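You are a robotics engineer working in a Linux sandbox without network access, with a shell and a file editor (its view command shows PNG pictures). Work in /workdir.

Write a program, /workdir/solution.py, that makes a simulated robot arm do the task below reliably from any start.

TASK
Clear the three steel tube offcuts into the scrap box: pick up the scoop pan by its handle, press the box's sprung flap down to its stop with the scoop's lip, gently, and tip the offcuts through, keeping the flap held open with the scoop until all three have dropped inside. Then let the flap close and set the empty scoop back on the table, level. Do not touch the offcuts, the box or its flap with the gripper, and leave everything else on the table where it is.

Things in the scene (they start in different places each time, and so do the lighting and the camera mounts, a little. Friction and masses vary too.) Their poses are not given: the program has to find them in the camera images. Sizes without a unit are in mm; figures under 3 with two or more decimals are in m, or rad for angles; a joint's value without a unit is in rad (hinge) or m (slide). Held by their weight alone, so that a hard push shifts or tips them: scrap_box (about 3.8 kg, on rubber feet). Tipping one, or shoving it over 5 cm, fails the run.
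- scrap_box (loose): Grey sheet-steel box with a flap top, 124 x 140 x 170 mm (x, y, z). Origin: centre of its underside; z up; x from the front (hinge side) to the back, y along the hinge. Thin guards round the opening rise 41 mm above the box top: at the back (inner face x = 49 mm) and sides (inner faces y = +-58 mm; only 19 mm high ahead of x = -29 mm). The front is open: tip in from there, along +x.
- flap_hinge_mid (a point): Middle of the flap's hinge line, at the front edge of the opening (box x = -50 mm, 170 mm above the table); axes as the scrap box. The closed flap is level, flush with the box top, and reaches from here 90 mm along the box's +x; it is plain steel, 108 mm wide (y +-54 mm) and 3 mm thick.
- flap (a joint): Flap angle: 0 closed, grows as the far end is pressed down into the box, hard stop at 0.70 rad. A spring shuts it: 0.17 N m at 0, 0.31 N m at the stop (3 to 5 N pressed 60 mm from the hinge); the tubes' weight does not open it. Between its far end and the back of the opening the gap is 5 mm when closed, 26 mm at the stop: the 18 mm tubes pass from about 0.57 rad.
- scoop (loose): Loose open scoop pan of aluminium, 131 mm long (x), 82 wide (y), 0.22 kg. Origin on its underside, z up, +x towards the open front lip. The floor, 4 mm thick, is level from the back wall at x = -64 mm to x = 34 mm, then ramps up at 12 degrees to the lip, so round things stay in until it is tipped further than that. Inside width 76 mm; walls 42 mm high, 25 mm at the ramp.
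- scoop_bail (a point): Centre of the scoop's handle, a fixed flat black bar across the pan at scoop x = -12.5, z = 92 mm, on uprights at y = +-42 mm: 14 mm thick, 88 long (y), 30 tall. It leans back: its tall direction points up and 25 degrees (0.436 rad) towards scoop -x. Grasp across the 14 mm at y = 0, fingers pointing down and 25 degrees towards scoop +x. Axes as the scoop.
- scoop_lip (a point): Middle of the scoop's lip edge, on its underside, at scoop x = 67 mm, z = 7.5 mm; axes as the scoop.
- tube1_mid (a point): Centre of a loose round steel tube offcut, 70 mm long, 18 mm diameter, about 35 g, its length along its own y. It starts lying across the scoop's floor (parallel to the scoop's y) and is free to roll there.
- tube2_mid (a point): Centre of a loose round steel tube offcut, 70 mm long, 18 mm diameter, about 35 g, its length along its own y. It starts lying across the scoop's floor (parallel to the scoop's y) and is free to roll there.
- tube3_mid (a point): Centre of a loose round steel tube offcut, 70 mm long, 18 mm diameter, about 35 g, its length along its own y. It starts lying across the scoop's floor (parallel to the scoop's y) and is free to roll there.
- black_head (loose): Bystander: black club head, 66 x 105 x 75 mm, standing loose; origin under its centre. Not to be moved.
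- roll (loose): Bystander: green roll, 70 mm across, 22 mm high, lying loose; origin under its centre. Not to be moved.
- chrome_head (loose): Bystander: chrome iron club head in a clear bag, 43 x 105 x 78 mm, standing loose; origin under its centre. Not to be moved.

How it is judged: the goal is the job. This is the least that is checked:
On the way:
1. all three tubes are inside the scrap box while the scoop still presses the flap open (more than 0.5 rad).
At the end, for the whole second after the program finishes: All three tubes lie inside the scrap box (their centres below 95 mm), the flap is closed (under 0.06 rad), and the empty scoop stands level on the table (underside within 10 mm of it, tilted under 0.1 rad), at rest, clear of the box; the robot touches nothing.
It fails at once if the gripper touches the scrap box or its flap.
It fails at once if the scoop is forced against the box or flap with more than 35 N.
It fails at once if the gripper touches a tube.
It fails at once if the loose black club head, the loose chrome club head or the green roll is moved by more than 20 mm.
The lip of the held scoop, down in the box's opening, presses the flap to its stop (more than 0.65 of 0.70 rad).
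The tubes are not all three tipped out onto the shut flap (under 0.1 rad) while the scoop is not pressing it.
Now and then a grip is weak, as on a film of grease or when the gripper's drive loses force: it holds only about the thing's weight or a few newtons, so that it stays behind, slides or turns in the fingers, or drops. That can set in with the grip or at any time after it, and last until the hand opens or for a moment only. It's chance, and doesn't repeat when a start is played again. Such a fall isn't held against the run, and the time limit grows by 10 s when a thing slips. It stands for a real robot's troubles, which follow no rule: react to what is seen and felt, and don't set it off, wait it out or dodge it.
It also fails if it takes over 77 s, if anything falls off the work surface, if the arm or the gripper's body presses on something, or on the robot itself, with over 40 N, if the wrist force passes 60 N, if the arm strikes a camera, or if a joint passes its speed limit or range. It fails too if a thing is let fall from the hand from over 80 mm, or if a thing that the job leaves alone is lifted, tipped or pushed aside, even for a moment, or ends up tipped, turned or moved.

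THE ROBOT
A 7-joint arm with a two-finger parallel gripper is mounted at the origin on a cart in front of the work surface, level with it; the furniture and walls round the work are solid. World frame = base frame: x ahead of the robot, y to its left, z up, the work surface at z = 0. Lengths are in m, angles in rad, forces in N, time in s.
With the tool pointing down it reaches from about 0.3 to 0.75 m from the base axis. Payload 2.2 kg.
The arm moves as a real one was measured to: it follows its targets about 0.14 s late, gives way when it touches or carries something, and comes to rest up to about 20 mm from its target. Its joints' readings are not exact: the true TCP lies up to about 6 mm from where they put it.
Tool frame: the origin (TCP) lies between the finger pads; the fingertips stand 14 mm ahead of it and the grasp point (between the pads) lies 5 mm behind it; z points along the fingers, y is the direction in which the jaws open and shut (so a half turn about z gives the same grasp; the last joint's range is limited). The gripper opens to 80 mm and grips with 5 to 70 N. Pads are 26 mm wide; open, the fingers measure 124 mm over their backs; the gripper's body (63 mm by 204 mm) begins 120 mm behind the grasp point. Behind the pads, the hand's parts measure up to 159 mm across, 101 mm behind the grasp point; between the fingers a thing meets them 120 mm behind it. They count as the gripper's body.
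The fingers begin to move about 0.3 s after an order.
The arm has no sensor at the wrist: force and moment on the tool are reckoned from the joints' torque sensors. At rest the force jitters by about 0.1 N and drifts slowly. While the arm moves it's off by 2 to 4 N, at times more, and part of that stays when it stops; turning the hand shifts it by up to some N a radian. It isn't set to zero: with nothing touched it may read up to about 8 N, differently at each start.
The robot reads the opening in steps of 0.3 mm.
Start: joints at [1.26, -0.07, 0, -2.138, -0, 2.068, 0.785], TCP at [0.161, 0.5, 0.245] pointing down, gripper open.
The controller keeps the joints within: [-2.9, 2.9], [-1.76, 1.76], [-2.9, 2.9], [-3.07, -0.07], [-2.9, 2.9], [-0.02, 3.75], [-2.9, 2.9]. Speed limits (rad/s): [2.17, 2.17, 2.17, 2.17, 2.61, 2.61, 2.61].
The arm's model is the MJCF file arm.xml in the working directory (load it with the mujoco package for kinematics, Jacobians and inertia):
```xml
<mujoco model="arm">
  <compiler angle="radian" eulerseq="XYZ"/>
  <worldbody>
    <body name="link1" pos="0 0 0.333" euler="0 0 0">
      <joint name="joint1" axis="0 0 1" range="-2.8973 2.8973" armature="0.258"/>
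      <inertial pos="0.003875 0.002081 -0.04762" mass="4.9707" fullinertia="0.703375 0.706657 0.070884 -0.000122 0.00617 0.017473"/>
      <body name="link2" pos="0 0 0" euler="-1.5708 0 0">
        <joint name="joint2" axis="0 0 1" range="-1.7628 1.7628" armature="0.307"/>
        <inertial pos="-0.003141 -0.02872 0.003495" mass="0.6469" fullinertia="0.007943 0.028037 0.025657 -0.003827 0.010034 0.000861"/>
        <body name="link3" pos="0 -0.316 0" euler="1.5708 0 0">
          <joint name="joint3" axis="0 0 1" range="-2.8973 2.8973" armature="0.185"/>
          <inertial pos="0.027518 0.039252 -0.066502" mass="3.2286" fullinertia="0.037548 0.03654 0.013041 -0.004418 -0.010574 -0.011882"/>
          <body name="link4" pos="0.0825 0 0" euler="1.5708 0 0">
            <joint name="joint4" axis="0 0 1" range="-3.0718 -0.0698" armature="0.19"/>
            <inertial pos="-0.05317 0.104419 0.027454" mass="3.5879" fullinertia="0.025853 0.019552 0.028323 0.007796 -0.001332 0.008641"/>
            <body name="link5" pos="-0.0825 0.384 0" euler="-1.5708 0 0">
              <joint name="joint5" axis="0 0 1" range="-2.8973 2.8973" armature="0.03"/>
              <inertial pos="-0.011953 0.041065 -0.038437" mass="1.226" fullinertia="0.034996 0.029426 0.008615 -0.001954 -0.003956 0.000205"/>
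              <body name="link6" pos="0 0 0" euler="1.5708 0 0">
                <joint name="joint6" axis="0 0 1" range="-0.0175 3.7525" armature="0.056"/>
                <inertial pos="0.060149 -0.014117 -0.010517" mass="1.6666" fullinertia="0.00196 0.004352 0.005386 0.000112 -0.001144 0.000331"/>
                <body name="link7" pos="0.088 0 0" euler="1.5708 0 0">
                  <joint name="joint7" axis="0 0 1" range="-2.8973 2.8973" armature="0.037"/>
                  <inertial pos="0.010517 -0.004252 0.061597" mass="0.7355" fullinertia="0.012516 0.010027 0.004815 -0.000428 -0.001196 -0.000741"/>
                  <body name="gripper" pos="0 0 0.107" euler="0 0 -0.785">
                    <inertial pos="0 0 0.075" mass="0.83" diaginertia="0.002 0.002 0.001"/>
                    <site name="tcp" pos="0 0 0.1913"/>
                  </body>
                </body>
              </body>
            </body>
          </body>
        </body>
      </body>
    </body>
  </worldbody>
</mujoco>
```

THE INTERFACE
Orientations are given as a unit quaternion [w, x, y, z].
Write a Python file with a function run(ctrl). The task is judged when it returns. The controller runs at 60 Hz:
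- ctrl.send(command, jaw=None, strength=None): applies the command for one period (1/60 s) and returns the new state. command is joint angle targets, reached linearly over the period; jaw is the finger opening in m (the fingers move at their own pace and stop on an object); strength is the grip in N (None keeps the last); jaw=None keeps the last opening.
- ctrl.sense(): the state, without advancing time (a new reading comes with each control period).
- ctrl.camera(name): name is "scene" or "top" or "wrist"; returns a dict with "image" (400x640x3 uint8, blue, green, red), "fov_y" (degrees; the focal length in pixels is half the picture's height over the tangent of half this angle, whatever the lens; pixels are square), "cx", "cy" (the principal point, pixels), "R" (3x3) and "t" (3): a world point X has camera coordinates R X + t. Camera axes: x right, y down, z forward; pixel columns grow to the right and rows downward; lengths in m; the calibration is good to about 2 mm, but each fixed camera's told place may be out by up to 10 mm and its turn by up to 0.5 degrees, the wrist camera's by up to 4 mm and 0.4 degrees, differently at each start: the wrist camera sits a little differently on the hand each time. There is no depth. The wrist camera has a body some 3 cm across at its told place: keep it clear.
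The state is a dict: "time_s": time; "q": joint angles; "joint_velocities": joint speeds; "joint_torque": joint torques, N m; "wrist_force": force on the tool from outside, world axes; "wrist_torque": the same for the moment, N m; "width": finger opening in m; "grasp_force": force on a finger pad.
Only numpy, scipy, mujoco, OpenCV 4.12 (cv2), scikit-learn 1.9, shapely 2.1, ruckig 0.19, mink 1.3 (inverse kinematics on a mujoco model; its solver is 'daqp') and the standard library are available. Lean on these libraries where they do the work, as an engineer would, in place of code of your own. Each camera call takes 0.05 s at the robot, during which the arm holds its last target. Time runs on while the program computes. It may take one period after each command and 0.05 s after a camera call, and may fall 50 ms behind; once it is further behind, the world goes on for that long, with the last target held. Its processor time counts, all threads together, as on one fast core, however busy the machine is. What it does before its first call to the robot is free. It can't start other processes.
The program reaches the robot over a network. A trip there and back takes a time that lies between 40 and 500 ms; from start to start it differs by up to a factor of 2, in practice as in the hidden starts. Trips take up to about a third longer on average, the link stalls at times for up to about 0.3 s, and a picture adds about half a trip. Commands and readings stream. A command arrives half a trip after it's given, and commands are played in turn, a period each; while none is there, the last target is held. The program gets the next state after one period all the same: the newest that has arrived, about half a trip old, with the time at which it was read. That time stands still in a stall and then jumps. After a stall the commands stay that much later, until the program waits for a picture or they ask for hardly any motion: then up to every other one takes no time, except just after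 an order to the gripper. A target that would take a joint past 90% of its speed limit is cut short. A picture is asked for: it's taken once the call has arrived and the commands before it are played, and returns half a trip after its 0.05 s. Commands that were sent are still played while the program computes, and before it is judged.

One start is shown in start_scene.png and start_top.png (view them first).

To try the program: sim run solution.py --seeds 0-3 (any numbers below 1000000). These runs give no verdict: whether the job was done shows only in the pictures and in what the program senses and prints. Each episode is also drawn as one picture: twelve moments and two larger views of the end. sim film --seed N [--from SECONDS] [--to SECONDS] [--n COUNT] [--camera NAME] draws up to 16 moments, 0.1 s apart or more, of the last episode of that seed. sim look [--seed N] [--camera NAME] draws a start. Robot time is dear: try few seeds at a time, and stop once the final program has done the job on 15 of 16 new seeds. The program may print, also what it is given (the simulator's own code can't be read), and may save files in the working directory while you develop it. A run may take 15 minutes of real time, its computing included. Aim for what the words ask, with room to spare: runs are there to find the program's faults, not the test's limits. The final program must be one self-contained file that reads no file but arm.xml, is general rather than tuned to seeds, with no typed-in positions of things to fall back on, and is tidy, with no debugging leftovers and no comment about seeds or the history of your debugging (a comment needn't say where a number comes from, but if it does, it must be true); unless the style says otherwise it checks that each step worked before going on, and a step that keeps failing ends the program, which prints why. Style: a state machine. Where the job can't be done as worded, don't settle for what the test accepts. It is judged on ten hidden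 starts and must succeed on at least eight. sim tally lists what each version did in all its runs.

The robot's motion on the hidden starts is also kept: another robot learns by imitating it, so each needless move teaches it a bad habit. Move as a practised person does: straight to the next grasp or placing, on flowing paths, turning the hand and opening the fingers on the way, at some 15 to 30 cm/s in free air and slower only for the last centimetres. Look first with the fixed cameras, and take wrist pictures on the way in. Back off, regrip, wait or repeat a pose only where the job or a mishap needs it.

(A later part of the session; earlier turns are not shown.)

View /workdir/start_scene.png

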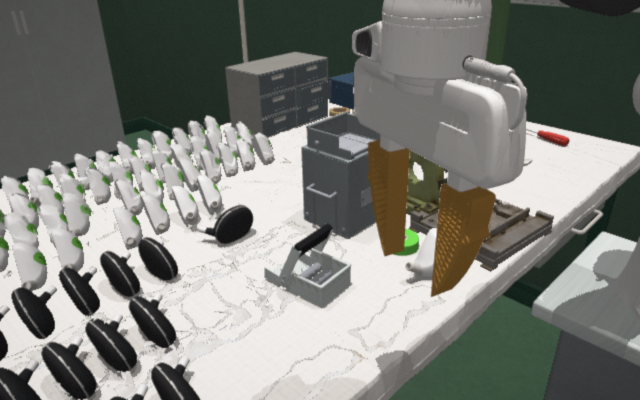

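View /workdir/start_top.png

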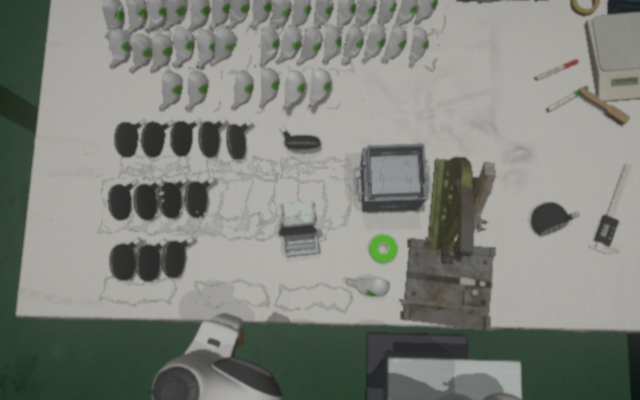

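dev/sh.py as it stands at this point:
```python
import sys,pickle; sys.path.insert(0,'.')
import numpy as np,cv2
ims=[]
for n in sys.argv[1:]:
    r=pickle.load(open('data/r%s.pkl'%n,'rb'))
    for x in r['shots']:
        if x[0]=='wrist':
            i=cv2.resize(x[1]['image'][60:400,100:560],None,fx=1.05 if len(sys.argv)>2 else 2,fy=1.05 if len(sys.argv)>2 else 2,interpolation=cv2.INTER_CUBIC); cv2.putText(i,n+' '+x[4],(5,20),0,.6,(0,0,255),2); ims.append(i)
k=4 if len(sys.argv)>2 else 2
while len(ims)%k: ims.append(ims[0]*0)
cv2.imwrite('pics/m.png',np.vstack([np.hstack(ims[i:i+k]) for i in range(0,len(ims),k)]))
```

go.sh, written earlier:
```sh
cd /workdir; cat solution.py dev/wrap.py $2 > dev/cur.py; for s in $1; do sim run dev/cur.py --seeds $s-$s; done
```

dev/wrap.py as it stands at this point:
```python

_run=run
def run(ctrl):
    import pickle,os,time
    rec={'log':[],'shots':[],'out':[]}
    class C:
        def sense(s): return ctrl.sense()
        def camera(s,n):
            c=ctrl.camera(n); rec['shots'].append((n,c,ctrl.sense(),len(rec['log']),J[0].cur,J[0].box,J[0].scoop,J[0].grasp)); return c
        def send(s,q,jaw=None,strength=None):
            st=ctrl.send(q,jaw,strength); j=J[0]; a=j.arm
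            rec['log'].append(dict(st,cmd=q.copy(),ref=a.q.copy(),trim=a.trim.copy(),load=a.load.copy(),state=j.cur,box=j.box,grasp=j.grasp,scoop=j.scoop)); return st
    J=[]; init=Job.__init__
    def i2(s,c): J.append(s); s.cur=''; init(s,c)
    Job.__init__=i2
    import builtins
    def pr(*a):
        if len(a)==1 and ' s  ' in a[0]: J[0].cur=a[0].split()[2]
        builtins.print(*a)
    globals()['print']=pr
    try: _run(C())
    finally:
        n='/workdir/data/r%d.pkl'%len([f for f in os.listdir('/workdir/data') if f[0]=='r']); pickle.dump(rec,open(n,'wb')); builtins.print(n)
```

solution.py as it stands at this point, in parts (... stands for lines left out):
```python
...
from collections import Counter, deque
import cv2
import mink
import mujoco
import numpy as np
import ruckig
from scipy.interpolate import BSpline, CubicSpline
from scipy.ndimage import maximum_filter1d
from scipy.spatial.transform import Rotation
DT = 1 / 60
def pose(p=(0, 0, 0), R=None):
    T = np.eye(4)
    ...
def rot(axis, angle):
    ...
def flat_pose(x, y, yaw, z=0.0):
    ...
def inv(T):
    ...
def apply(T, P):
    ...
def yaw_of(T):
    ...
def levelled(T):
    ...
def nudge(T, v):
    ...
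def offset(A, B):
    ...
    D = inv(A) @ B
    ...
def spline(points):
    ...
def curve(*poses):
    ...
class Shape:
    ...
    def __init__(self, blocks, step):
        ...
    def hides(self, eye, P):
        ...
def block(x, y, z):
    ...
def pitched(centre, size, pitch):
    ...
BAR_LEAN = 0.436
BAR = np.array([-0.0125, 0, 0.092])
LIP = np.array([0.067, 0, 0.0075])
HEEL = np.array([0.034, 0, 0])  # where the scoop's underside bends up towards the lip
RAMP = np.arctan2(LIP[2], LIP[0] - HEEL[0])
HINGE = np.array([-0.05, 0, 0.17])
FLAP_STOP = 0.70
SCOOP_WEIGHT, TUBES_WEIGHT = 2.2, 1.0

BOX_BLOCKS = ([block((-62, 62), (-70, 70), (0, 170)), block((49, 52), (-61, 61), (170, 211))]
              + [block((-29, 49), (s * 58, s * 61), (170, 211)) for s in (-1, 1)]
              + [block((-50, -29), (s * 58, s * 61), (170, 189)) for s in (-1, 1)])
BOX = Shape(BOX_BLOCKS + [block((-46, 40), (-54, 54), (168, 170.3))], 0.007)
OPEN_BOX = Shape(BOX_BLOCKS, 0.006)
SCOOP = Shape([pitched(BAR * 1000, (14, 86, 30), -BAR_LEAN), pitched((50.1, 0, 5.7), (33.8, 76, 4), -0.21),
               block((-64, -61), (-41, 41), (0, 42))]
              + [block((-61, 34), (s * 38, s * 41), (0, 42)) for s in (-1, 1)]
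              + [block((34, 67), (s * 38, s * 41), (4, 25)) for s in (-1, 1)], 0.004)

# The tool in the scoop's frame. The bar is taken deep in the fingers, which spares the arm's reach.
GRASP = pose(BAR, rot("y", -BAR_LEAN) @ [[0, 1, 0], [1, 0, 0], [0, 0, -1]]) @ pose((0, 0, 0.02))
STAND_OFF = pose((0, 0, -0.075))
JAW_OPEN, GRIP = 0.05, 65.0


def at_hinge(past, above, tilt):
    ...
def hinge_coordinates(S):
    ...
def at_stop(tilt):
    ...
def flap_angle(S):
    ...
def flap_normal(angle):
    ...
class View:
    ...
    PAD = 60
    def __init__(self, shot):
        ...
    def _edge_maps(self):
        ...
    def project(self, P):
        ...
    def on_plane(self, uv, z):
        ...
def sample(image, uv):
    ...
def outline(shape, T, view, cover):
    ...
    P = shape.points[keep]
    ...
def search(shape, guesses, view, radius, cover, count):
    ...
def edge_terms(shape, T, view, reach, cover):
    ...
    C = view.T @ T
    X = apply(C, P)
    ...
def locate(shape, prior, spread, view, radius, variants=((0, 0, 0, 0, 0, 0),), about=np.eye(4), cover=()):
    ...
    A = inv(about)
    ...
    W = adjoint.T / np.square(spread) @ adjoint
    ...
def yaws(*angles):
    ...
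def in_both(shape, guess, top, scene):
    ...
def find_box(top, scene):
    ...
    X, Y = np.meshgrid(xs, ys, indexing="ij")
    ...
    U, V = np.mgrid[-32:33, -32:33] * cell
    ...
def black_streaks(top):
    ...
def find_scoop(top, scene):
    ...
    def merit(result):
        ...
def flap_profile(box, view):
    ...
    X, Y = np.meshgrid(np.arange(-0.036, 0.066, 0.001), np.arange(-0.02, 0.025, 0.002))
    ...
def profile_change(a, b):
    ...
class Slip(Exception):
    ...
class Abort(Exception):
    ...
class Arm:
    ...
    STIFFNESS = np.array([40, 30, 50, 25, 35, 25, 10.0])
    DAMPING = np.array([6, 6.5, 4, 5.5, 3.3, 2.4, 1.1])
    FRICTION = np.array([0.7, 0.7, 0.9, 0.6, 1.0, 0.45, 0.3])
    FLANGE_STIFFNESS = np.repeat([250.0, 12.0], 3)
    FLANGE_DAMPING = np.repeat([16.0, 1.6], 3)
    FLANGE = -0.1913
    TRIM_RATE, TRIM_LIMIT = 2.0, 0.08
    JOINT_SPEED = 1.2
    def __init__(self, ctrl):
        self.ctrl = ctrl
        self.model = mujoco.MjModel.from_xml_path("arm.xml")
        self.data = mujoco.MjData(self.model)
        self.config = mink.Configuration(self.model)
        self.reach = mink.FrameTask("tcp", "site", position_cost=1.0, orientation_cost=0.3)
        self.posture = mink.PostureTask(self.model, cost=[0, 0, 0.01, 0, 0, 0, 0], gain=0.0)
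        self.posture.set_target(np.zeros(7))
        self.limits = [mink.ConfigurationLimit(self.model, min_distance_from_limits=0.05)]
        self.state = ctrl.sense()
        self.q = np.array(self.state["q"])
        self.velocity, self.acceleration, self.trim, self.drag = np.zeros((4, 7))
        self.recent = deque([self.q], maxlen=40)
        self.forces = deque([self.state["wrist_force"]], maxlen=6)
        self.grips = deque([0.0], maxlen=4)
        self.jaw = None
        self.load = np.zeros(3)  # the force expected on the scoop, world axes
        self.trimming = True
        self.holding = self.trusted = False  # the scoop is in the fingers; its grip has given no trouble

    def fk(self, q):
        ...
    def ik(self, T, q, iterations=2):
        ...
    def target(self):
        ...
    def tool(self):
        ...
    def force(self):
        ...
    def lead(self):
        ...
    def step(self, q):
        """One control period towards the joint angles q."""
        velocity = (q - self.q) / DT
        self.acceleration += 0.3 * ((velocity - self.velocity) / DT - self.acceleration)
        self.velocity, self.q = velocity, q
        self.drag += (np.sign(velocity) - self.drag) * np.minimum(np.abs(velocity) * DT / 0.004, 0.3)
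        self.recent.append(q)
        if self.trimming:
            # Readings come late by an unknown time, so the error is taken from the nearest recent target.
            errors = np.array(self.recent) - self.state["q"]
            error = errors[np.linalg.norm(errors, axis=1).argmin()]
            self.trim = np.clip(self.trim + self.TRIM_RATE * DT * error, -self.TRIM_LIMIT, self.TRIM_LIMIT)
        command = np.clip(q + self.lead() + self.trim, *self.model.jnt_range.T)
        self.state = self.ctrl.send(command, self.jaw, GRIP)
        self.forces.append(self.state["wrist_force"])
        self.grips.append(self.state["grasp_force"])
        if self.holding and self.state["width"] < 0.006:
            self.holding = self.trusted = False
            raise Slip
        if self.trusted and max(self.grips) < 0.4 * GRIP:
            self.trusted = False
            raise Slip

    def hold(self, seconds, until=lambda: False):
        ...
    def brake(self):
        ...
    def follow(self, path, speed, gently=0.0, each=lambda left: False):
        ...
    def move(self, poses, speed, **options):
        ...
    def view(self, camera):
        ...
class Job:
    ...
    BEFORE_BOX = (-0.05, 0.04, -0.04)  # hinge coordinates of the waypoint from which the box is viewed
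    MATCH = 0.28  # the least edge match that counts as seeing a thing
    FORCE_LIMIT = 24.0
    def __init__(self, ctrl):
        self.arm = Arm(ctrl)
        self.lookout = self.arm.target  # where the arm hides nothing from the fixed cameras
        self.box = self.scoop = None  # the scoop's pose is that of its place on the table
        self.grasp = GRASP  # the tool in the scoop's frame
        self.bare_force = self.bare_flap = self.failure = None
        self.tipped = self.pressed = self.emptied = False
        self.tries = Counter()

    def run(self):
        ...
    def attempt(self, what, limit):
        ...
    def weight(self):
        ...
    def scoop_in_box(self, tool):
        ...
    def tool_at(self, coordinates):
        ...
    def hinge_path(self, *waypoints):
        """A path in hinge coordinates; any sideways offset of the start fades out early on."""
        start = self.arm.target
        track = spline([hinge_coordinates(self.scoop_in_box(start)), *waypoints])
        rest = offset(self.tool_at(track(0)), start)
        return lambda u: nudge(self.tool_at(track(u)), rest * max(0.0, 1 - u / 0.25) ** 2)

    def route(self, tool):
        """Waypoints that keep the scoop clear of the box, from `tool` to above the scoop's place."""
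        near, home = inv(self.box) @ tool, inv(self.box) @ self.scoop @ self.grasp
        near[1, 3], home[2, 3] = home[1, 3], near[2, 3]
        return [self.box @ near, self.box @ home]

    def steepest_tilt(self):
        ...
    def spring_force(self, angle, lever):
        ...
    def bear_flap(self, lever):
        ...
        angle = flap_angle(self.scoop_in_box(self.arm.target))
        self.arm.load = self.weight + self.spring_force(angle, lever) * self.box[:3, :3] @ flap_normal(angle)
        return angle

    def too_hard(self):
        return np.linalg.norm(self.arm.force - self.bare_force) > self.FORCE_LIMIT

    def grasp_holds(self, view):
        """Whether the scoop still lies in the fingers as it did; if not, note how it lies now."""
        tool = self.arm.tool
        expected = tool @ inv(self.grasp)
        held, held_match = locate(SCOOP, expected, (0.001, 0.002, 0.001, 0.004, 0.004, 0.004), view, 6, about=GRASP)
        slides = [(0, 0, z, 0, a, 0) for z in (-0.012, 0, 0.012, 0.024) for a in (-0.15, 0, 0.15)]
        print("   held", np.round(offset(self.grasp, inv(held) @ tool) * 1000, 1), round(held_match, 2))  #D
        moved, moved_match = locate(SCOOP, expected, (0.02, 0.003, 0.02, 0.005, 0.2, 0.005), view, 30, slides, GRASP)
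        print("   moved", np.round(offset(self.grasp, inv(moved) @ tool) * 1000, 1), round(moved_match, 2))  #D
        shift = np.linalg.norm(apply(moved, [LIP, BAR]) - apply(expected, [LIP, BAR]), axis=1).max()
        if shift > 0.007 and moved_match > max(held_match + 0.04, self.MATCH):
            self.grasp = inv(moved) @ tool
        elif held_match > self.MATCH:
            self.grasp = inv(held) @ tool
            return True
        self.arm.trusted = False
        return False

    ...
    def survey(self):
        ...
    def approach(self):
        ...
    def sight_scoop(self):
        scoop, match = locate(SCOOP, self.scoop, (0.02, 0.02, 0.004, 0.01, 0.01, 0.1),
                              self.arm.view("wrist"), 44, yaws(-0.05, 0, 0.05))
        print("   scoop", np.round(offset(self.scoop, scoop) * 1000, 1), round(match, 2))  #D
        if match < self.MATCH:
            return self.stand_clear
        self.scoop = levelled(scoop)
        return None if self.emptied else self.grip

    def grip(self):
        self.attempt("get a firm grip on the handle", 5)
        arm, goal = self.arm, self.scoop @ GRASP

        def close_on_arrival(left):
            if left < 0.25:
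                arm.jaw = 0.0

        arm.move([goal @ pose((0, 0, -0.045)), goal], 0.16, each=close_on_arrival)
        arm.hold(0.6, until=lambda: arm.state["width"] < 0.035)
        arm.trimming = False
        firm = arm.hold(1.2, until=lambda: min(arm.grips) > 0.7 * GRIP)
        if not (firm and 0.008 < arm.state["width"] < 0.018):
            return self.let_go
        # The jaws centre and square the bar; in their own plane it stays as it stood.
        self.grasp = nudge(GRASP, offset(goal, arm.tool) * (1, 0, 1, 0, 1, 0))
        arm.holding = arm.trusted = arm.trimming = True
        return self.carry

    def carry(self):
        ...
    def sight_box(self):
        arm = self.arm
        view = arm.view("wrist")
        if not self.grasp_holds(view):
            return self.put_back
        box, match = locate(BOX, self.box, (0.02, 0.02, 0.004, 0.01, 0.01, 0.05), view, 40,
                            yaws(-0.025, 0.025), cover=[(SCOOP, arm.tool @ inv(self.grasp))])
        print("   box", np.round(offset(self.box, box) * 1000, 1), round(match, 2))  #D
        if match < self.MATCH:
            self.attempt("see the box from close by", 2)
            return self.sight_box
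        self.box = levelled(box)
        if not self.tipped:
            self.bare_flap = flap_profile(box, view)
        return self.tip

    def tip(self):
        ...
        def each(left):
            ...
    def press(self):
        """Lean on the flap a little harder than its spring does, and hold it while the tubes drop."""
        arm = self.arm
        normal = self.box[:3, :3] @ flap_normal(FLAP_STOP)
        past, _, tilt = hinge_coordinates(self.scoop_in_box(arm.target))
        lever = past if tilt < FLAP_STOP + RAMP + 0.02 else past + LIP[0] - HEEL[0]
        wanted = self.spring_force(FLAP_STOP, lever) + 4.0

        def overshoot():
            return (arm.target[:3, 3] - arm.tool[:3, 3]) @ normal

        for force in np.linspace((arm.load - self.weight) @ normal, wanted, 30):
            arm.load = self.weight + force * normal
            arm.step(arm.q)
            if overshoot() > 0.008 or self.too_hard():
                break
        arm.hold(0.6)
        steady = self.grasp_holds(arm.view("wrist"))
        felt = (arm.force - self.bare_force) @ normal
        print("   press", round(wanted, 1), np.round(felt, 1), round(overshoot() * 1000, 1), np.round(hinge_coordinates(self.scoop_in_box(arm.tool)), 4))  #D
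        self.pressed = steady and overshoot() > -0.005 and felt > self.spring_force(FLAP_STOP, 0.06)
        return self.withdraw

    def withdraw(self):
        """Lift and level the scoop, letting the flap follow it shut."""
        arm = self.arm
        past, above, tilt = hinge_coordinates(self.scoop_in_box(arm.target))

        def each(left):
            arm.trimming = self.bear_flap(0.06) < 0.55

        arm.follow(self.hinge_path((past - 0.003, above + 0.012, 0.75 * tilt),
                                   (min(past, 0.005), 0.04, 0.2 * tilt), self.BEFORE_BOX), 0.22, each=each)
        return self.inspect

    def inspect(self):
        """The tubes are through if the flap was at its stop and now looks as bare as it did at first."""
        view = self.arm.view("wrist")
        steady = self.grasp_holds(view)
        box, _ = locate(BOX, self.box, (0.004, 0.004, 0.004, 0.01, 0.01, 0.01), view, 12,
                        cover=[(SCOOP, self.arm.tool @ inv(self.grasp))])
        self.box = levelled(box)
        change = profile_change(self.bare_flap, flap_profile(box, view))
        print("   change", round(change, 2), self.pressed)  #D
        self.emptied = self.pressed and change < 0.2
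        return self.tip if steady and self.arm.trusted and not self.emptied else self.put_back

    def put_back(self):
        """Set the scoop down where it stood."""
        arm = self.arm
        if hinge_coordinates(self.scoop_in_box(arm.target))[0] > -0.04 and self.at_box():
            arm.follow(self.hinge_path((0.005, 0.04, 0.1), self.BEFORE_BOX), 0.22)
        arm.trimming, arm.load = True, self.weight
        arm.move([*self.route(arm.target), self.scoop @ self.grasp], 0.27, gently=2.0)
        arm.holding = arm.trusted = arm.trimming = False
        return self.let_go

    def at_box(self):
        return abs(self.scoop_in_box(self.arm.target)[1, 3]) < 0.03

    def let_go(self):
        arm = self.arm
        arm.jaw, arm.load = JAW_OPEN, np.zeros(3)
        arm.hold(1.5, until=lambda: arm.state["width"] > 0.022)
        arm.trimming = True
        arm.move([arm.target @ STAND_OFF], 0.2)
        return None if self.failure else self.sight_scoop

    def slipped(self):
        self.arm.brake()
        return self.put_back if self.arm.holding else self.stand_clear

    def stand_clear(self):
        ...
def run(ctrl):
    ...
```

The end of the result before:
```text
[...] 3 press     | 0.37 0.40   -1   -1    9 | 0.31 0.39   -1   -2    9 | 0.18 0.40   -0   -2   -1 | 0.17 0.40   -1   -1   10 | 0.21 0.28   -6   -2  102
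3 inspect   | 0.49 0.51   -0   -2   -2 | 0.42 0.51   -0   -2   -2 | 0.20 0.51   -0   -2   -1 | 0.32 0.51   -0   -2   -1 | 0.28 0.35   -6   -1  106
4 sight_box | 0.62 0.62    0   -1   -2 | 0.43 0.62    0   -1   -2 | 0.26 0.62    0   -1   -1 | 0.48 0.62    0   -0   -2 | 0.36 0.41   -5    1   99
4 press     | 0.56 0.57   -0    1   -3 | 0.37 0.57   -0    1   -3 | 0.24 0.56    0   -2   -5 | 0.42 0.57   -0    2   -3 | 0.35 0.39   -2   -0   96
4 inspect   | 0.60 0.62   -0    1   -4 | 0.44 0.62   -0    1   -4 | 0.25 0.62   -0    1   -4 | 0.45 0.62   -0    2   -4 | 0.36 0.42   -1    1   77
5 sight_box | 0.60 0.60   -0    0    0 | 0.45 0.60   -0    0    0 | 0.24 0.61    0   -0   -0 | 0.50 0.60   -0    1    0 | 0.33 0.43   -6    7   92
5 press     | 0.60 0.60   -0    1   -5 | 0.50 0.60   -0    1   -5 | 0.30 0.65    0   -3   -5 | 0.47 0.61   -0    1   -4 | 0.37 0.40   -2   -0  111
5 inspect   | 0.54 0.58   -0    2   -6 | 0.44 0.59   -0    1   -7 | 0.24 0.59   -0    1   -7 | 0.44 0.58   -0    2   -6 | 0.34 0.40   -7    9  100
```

```bash
cd /workdir; python - <<'E'
s=open('solution.py').read()
def rep(a,b):
    global s
    assert s.count(a)==1,a
    s=s.replace(a,b)
def between(a,b,new):
    global s
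    i=s.index(a); j=s.index(b,i); s=s[:i]+new+s[j:]
between('OPEN_BOX =','# The tool in','''SCOOP = Shape([pitched(BAR * 1000, (13.5, 87, 28), -BAR_LEAN), pitched((50.7, 0, 5.7), (33.8, 76, 4), -0.21),
               block((-64, -61), (-41, 41), (0, 40)), block((-65.3, -60.3), (-41.7, 41.7), (40, 42.5))]
              + [part for s in (-1, 1) for part in (
                  block((-61, 34), (s * 38, s * 41), (0, 40)),  # side wall
                  block((-60.3, 34), (s * 37.3, s * 41.7), (40, 42.5)),  # its rolled rim
                  block((34, 66), (s * 38, s * 41), (3.5, 26)),  # ramp wall
                  pitched((3.7, s * 42.4, 60.3), (15.6, 4.8, 96), -BAR_LEAN))], 0.004)  # upright

''')
between('BOX_BLOCKS =','SCOOP = Sh','''BOX = Shape([block((-62, 62), (-70, 70), (0, 170)), block((-46, 40), (-54, 54), (168, 170.3)),  # body, flap
             block((49, 52), (-61, 61), (170, 211))]  # back guard
            + [part for s in (-1, 1) for part in (block((-29, 49), (s * 58, s * 61), (170, 211)),  # side guard
                                                  block((-50, -29), (s * 58, s * 61), (170, 189)))], 0.007)
''')
rep('''        if self.trusted and max(self.grips) < 0.4 * GRIP:
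''','''        if self.trusted and (max(self.grips) < 0.5 * GRIP or abs(self.state["width"] - self.grip_width) > 0.001):
''')
rep('''        self.jaw = None
''','''        self.jaw = self.grip_width = None
''')
rep('''        arm.holding = arm.trusted = arm.trimming = True
''','''        arm.holding = arm.trusted = arm.trimming = True
        arm.grip_width = arm.state["width"]
''')
between('    def grasp_holds','    # States','''    def check_grasp(self, view):
        """See how the scoop lies in the fingers; if it has moved there, the grip is no longer trusted."""
        tool = self.arm.tool
        expected = tool @ inv(self.grasp)
        slides = [(0, 0, z, 0, 0, 0) for z in (-0.012, 0, 0.012, 0.024)]
        turns = [(0, 0, 0.006, 0, a, 0) for a in (-0.12, 0.12)]
        seen, match = locate(SCOOP, expected, (0.01, 0.003, 0.02, 0.005, 0.1, 0.005), view, 40, slides + turns, GRASP)
        print("   moved", np.round(offset(self.grasp, inv(seen) @ tool) * 1000, 1), round(match, 2))  #D
        shift = np.linalg.norm(apply(seen, [LIP, BAR]) - apply(expected, [LIP, BAR]), axis=1).max()
        self.arm.trusted &= match > self.MATCH and shift < 0.008
        if match > 1.5 * self.MATCH:
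            self.grasp = inv(seen) @ tool

''')
rep('''        if not self.grasp_holds(view):
''','''        self.check_grasp(view)
        if not arm.trusted:
''')
rep('''        steady = self.grasp_holds(arm.view("wrist"))
''','')
rep('''        self.pressed = steady and overshoot() > -0.005 and felt > self.spring_force(FLAP_STOP, 0.06)
''','''        self.pressed = -0.004 < overshoot() < 0.01 and felt > self.spring_force(FLAP_STOP, 0.06)
''')
rep("overshoot() > 0.008 or","overshoot() > 0.01 or")
rep("arm.hold(0.6)\n","arm.hold(0.8)\n")
rep('''        steady = self.grasp_holds(view)
''','''        self.check_grasp(view)
''')
rep("if steady and self.arm.trusted","if self.arm.trusted")
between('    def put_back','    def let_go','''    def put_back(self):
        """Set the scoop down: where it stood, if it has hardly left there, or else in its first place."""
        arm = self.arm
        arm.trimming, arm.load = True, self.weight
        S = self.scoop_in_box(arm.target)
        past, above, tilt = hinge_coordinates(S)
        if past > -0.04 and abs(S[1, 3]) < 0.03 and S[2, 3] > 0.1:
            arm.follow(self.way_out(), 0.25)
        if np.linalg.norm((arm.target - self.scoop @ self.grasp)[:2, 3]) > 0.03:
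            self.scoop = self.place
        if not arm.trusted:  # it may hang lower than it did, so it is looked at before it lands
            low = pose((0, 0, 0.045)) @ self.scoop @ self.grasp
            if arm.target[2, 3] > low[2, 3] + 0.01:
                arm.move([*self.route(arm.target), low], 0.3)
            self.check_grasp(arm.view("wrist"))
        arm.move([*self.route(arm.target), self.scoop @ self.grasp], 0.27, gently=2.0)
        arm.holding = arm.trusted = arm.trimming = False
        return self.let_go

''')
between('    def withdraw','    def inspect','''    def withdraw(self):
        def each(_):
            self.arm.trimming = self.bear_flap(0.06) < 0.55

        self.arm.follow(self.way_out(), 0.22, each=each)
        return self.inspect

''')
rep('''    def route(self''','''    def way_out(self):
        """The path that lifts and levels the scoop, so that the flap follows it shut."""
        past, above, tilt = hinge_coordinates(self.scoop_in_box(self.arm.target))
        return self.hinge_path((past - 0.003, above + 0.012, 0.75 * tilt),
                               (min(past, 0.005), 0.042, 0.2 * tilt), self.BEFORE_BOX)

    def route(self''')
rep("        past, above, tilt = hinge_coordinates(S)\n        if past > -0.04","        if hinge_coordinates(S)[0] > -0.04")
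rep('''        self.box = self.scoop = None  # the scoop's pose is that of its place on the table
''','''        self.box = self.scoop = self.place = None  # the box; where the scoop last stood; where it first stood
''')
rep('''        self.scoop = levelled(scoop)
''','''        self.scoop = levelled(scoop)
        if self.place is None:
            self.place = self.scoop
''')
open('solution.py','w').write(s)
s=open('dev/wrap.py').read()
s=s.replace("            st=ctrl.send(q,jaw,strength); j=J[0]; a=j.arm","            j=J[0]; a=j.arm\n            if 'fault' in globals(): jaw,strength=fault(j,jaw,strength)\n            st=ctrl.send(q,jaw,strength)")
open('dev/wrap.py','w').write(s)
E
mkf(){ cat > dev/f_$1.py <<E
_n=[0]
def fault(j,jaw,strength):
    if j.cur=='$2' or _n[0]: _n[0]+=1
    if $3<=_n[0]<$3+$4: return $5,strength
    return jaw,strength
E
}
mkf mid carry 35 25 0.017; mkf tip tip 95 25 0.017; mkf press press 10 25 0.017; mkf back put_back 60 25 0.017; mkf endc carry 105 25 0.017; mkf low carry 1 25 0.017
bash go.sh 0; bash go.sh 6 dev/f_mid.py;  bash go.sh 7 dev/f_tip.py
```

```text
seed 0: ran (19.47 s, 0.47 s of it while the program computed)
  peaks (forces smoothed over 0.04 s; joint_speed as a share of its limit): {'wrist_N': 16.24, 'joint_speed': 0.54}
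  printed:
      0.0 s  survey
        [0.60188353 0.14649885] -0.21145352517957436 0.5677335815900619 [0.52227541 0.42858055] 0.2814415597576783 0.4792497766128381
      0.4 s  approach
      2.5 s  sight_scoop
       scoop [ 4.6  1.5  2.5 -0.4  3.3 -4. ] 0.5
      2.7 s  grip
      4.5 s  carry
      6.7 s  sight_box
       moved [ 0.1 -1.1  0.3 -0.3 -1.3  0.3] 0.59
       box [ 5.7 -1.2  3.6  1.1 -1.6 -3.7] 0.62
      6.9 s  tip
       end [0.026  0.0071 0.9425] 54.0
      9.9 s  press
       press 15.9 20.1 2.6 [0.0225 0.0036 0.9563]
     11.2 s  withdraw
     13.6 s  inspect
       moved [-0.4 -0.4  1.  -0.7 -0.8  0.2] 0.58
       change 0.01 True
     13.8 s  put_back
     16.2 s  let_go
     17.8 s  sight_scoop
       scoop [-0.9 -0.4  1.  -0.6  2.4  0.5] 0.49
    Done.
    /workdir/data/r6.pkl
seed 0 drawn, picture: /workdir/pics/film_16_0.png
1 run
seed 6: ran (27.72 s, 0.72 s of it while the program computed)
  peaks (forces smoothed over 0.04 s; joint_speed as a share of its limit): {'wrist_N': 19.77, 'joint_speed': 0.54}
  printed:
      0.0 s  survey
        [0.60598306 0.15146262] -0.020387166469493997 0.6133280116934314 [0.54573792 0.41300953] -0.025296772538734268 0.45821126444003085
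      0.2 s  approach
      2.4 s  sight_scoop
       scoop [ -2.4   1.1   1.3  -1.1   2.  -14.7] 0.54
      2.8 s  grip
      4.5 s  carry
      5.5 s  slipped
      5.6 s  put_back
      6.0 s  slipped
      6.2 s  stand_clear
      8.1 s  survey
        [0.60576456 0.15167056] -0.021189570365469715 0.6112599024606928 [0.4804114  0.37261402] 0.6944503002181875 0.37721739860796555
      8.4 s  approach
     11.0 s  sight_scoop
       scoop [ 1.5  1.   3.5 -0.4  2.6  0.4] 0.58
     11.1 s  grip
     12.8 s  carry
     15.0 s  sight_box
       moved [-0.3 -1.4 -0.5 -0.3  1.4  0.1] 0.6
       box [ -3.5  -0.6   3.4  -0.2   0.4 -12.4] 0.63
     15.2 s  tip
       end [0.026 0.006 0.925] 53.0
     18.1 s  press
       press 15.9 17.0 2.3 [0.021  0.0025 0.9413]
     19.4 s  withdraw
     21.9 s  inspect
       moved [-0.2 -0.3  0.4 -0.3  1.3  0. ] 0.61
       change 0.0 True
     22.2 s  put_back
     24.6 s  let_go
     26.1 s  sight_scoop
       scoop [-23.2   2.2  -0.9   1.   -1.   -6.3] 0.28
    Done.
    /workdir/data/r7.pkl
seed 6 drawn, picture: /workdir/pics/film_17_6.png
1 run
seed 7: ran (31.52 s, 0.38 s of it while the program computed)
  peaks (forces smoothed over 0.04 s; joint_speed as a share of its limit): {'wrist_N': 20.33, 'joint_speed': 0.53}
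  printed:
      0.0 s  survey
        [0.59583289 0.19794538] -0.1049019152684545 0.560892964234319 [0.46489787 0.43308781] 0.34324786670571455 0.454135965358222
      0.3 s  approach
      2.2 s  sight_scoop
       scoop [ 6.7 -5.9  1.5 -1.1  2.1  4.9] 0.58
      2.4 s  grip
      4.2 s  carry
      6.2 s  sight_box
       moved [-0.8  0.1  1.9 -0.   6.8  0.7] 0.62
       box [10.6 -7.5  4.  -1.6 -1.7 -9.5] 0.68
      6.4 s  tip
       end [0.026  0.0057 0.9163] 52.50000000000001
      8.5 s  slipped
      8.7 s  put_back
       moved [ 0.9  0.7 -1.3  0.6 11.6  0.3] 0.53
     13.7 s  let_go
     15.2 s  sight_scoop
       scoop [-0.1 -0.2  0.4 -1.5  1.   1.8] 0.57
     15.5 s  grip
     17.2 s  carry
     19.4 s  sight_box
       moved [-0.4  0.3 -0.5  0.1  2.3  0.5] 0.56
       box [-0.3 -0.3  0.2 -2.8 -1.6  0.8] 0.66
     19.5 s  tip
       end [0.026  0.0055 0.9076] 52.0
     22.1 s  press
       press 15.9 21.7 3.2 [0.0278 0.0027 0.9191]
     23.4 s  withdraw
     25.8 s  inspect
       moved [ 0.   0.1 -0.1 -0.4  2.5  0.4] 0.55
       change 0.01 True
     26.0 s  put_back
     28.2 s  let_go
     29.9 s  sight_scoop
       scoop [-0.2 -0.6  0.4 -0.9  0.7  3.1] 0.57
    Done.
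    /workdir/data/r8.pkl
seed 7 drawn, picture: /workdir/pics/film_18_7.png
1 run
```

```bash
cd /workdir; python dev/sh.py 7 8; sim film --seed 6 --from 4.8 --to 6.8 --n 12 --camera scene
```

View /workdir/pics/m.png

View /workdir/pics/film_17_6.png

```text
picture: /workdir/pics/part_0_6.png
```

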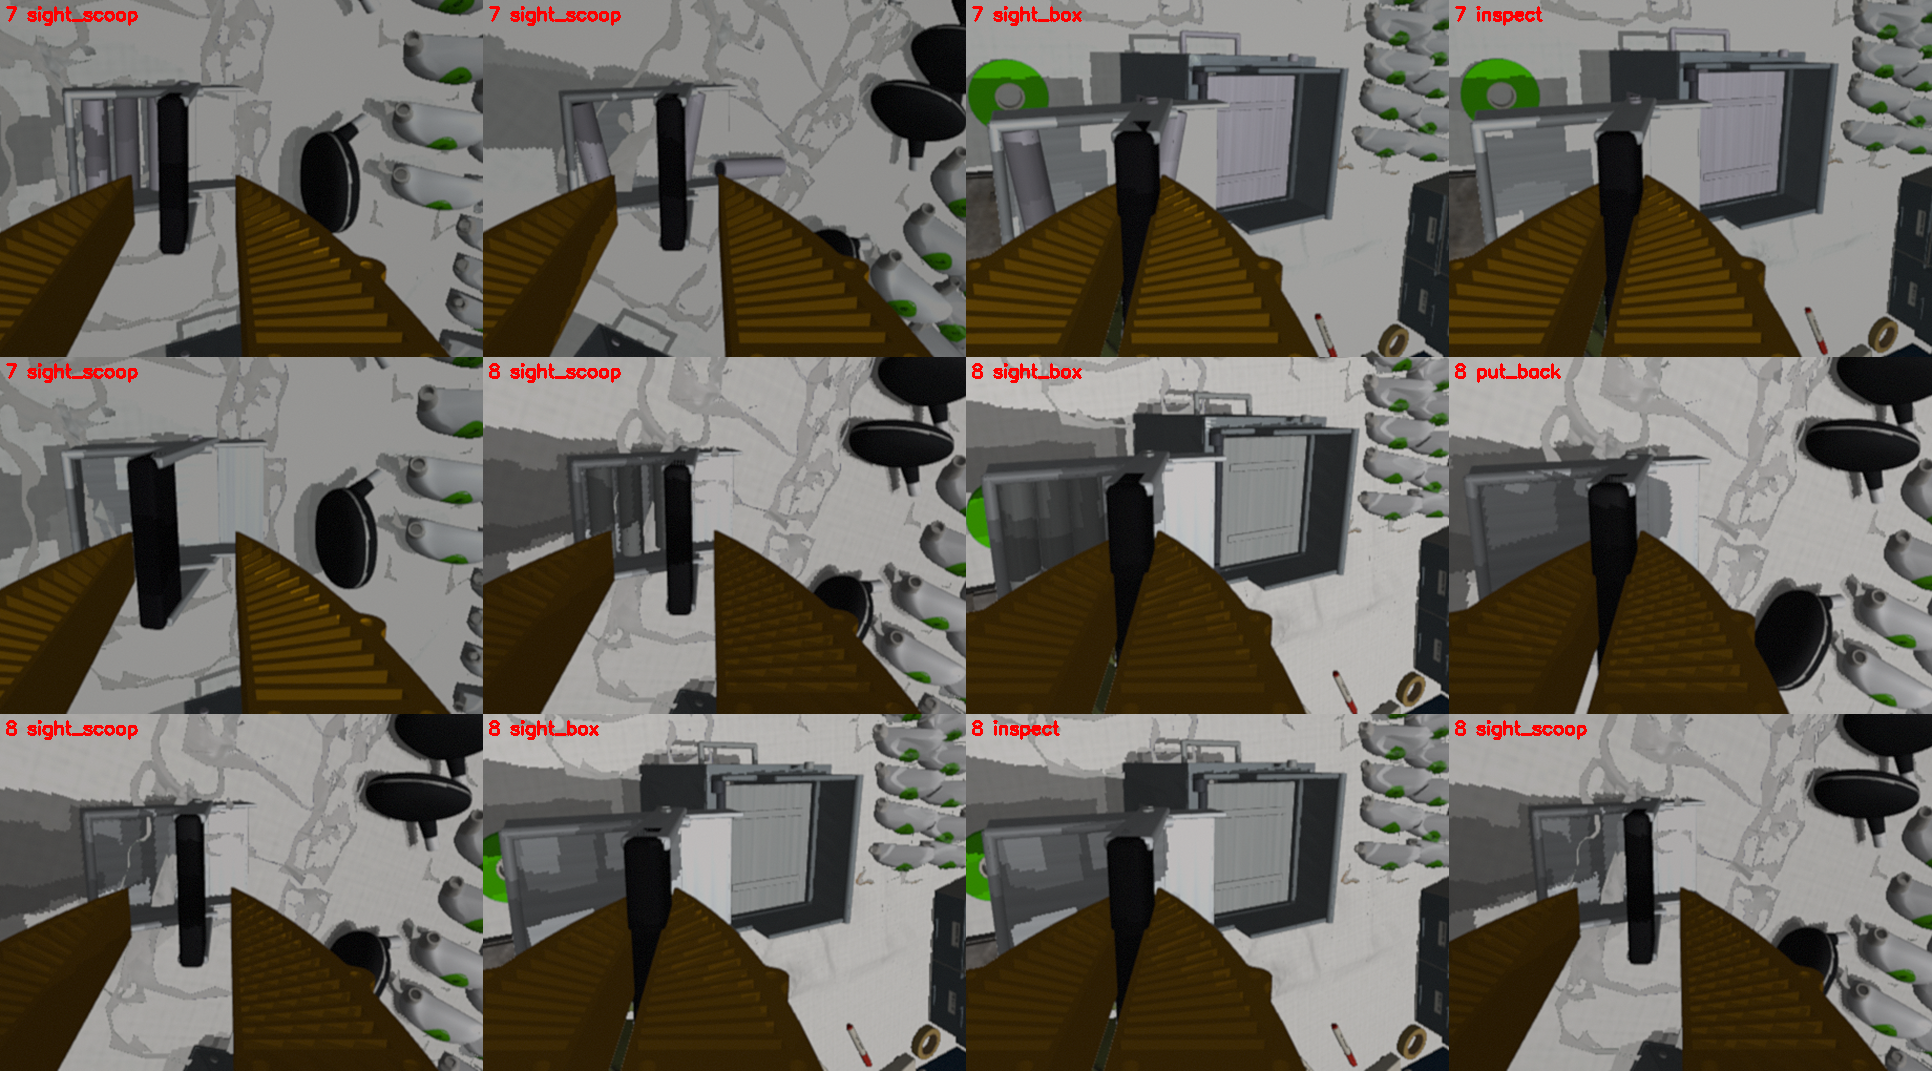

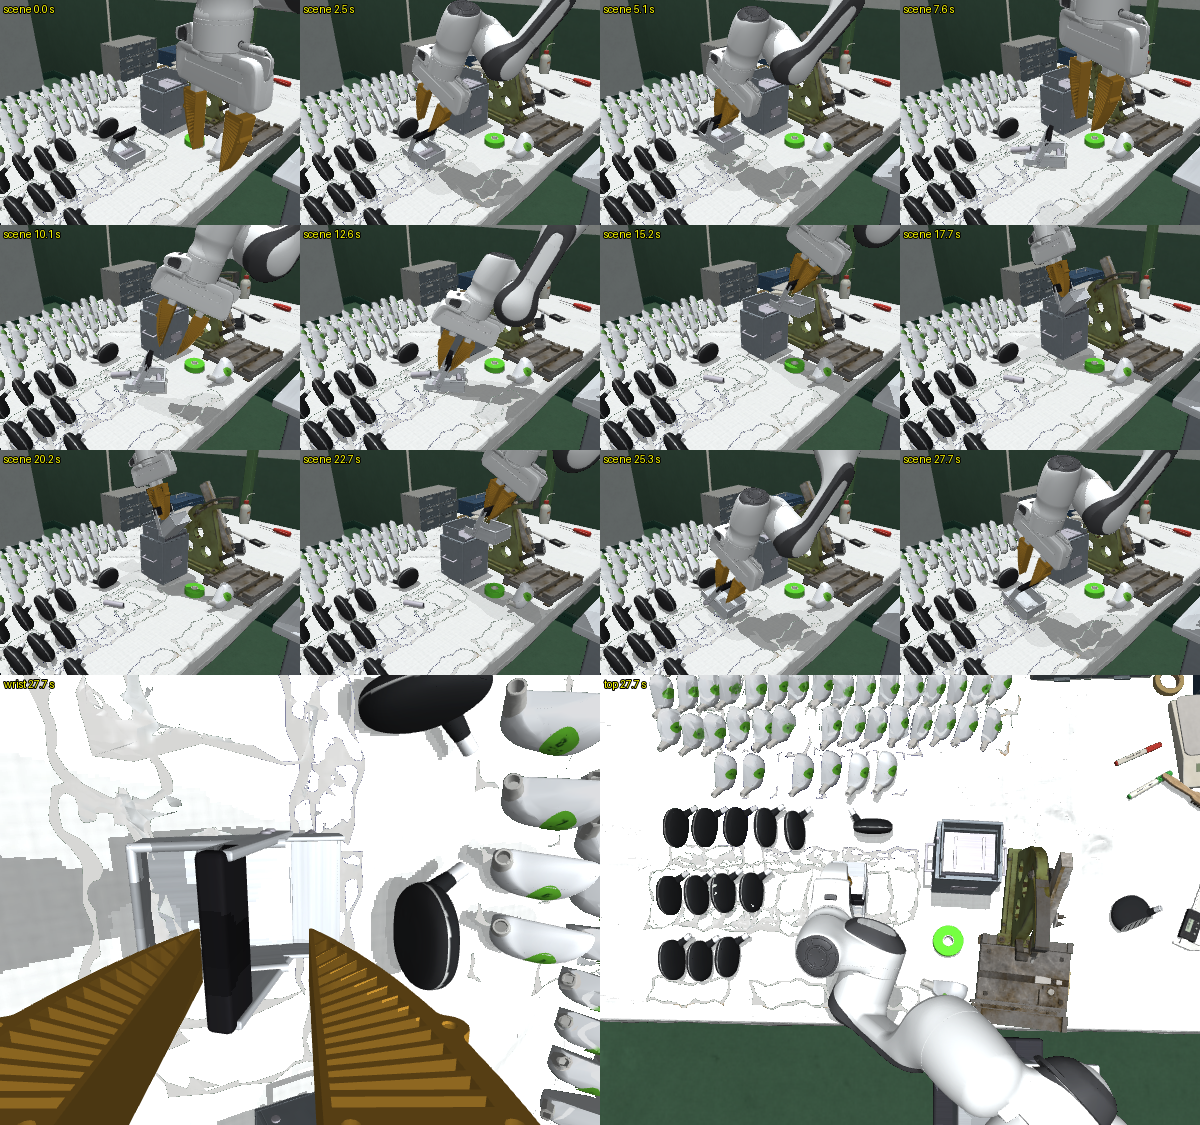

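```bash
cd /workdir; for s in $(seq 100 159); do p=$(sim look --seed $s --camera top | awk '{print $2}'); mv $p data/look_$s.png; done
cat > dev/dist.py <<'E'
import sys,pickle,glob; sys.path.insert(0,'.')
import solution as s,numpy as np,cv2
# reference picture whose camera error is known from the wrist camera
rows=[]
for k in (1,3,4,5,6,7,8):
    r=pickle.load(open('data/r%d.pkl'%k,'rb')); c=r['shots'][0][1]; v=s.View(c)
    B=[l['box'] for l in r['log'] if l['state']=='tip'][0]
    T,_=s.locate(s.BOX,s.flat_pose(*B[:2,3],s.yaw_of(B)),(.02,.02,.0005,.002,.002,.02),v,14); d=np.r_[T[:2,3]-B[:2,3],0]
    X,Y=np.meshgrid(np.arange(.66,.3,-.001),np.arange(.12,-.04,-.001),indexing='ij')
    im=s.sample(v.image,v.project(np.dstack([X,Y,X*0+.315])+d)); im=cv2.resize(im,None,fx=1.7,fy=1.7)
    for y in (.06,.04): cv2.line(im,(int((.12-y)*1700),0),(int((.12-y)*1700),40),(0,0,255),1); cv2.line(im,(int((.12-y)*1700),480),(int((.12-y)*1700),560),(0,0,255),1)
    rows.append(im)
    if k==5: ref=(c,d)
cv2.imwrite('pics/m.png',np.hstack(rows))
c,d=ref; g=cv2.cvtColor(c['image'],6); tm=g[215:320,400:500]; out=[]
s.in_both=lambda sh,T,top,sc: s.locate(sh,T,(.02,.02,.0005,.002,.002,.1),top,6)
for f in sorted(glob.glob('data/look_*')):
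    im=cv2.imread(f); m=cv2.matchTemplate(cv2.cvtColor(im,6),tm,cv2.TM_CCOEFF_NORMED); _,_,_,(u,w)=cv2.minMaxLoc(m)
    v=s.View(dict(c,image=im,cx=c['cx']+u-400,cy=c['cy']+w-215)); T,mm=s.find_box(v,None)
    out.append((int(f[10:13]),*(T[:2,3]-d[:2]),s.yaw_of(T),mm,T[1,3]-d[1]-.14*np.sin(s.yaw_of(T))))
out=np.array(out); np.set_printoptions(precision=3,suppress=True)
print(out.min(0),out.max(0)); print(out[out[:,5].argsort()][:6]); print(out[(-np.hypot(out[:,1],out[:,2])-.05*out[:,3]).argsort()][:5])
E
python dev/dist.py
```

View /workdir/pics/m.png

```text
[100.      0.569   0.124  -0.232   0.505   0.108] [159.      0.644   0.205   0.266   0.666   0.221]
[[135.      0.61    0.14    0.229   0.567   0.108]
 [127.      0.574   0.144   0.208   0.616   0.115]
 [129.      0.602   0.139   0.159   0.635   0.116]
 [120.      0.628   0.132   0.071   0.62    0.122]
 [114.      0.622   0.136   0.098   0.629   0.122]
 [113.      0.574   0.13    0.033   0.618   0.126]]
[[158.      0.644   0.178   0.031   0.597   0.173]
 [134.      0.64    0.168   0.146   0.589   0.147]
 [153.      0.639   0.163   0.165   0.609   0.14 ]
 [147.      0.637   0.186   0.037   0.626   0.18 ]
 [124.      0.626   0.189   0.153   0.619   0.168]]
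```

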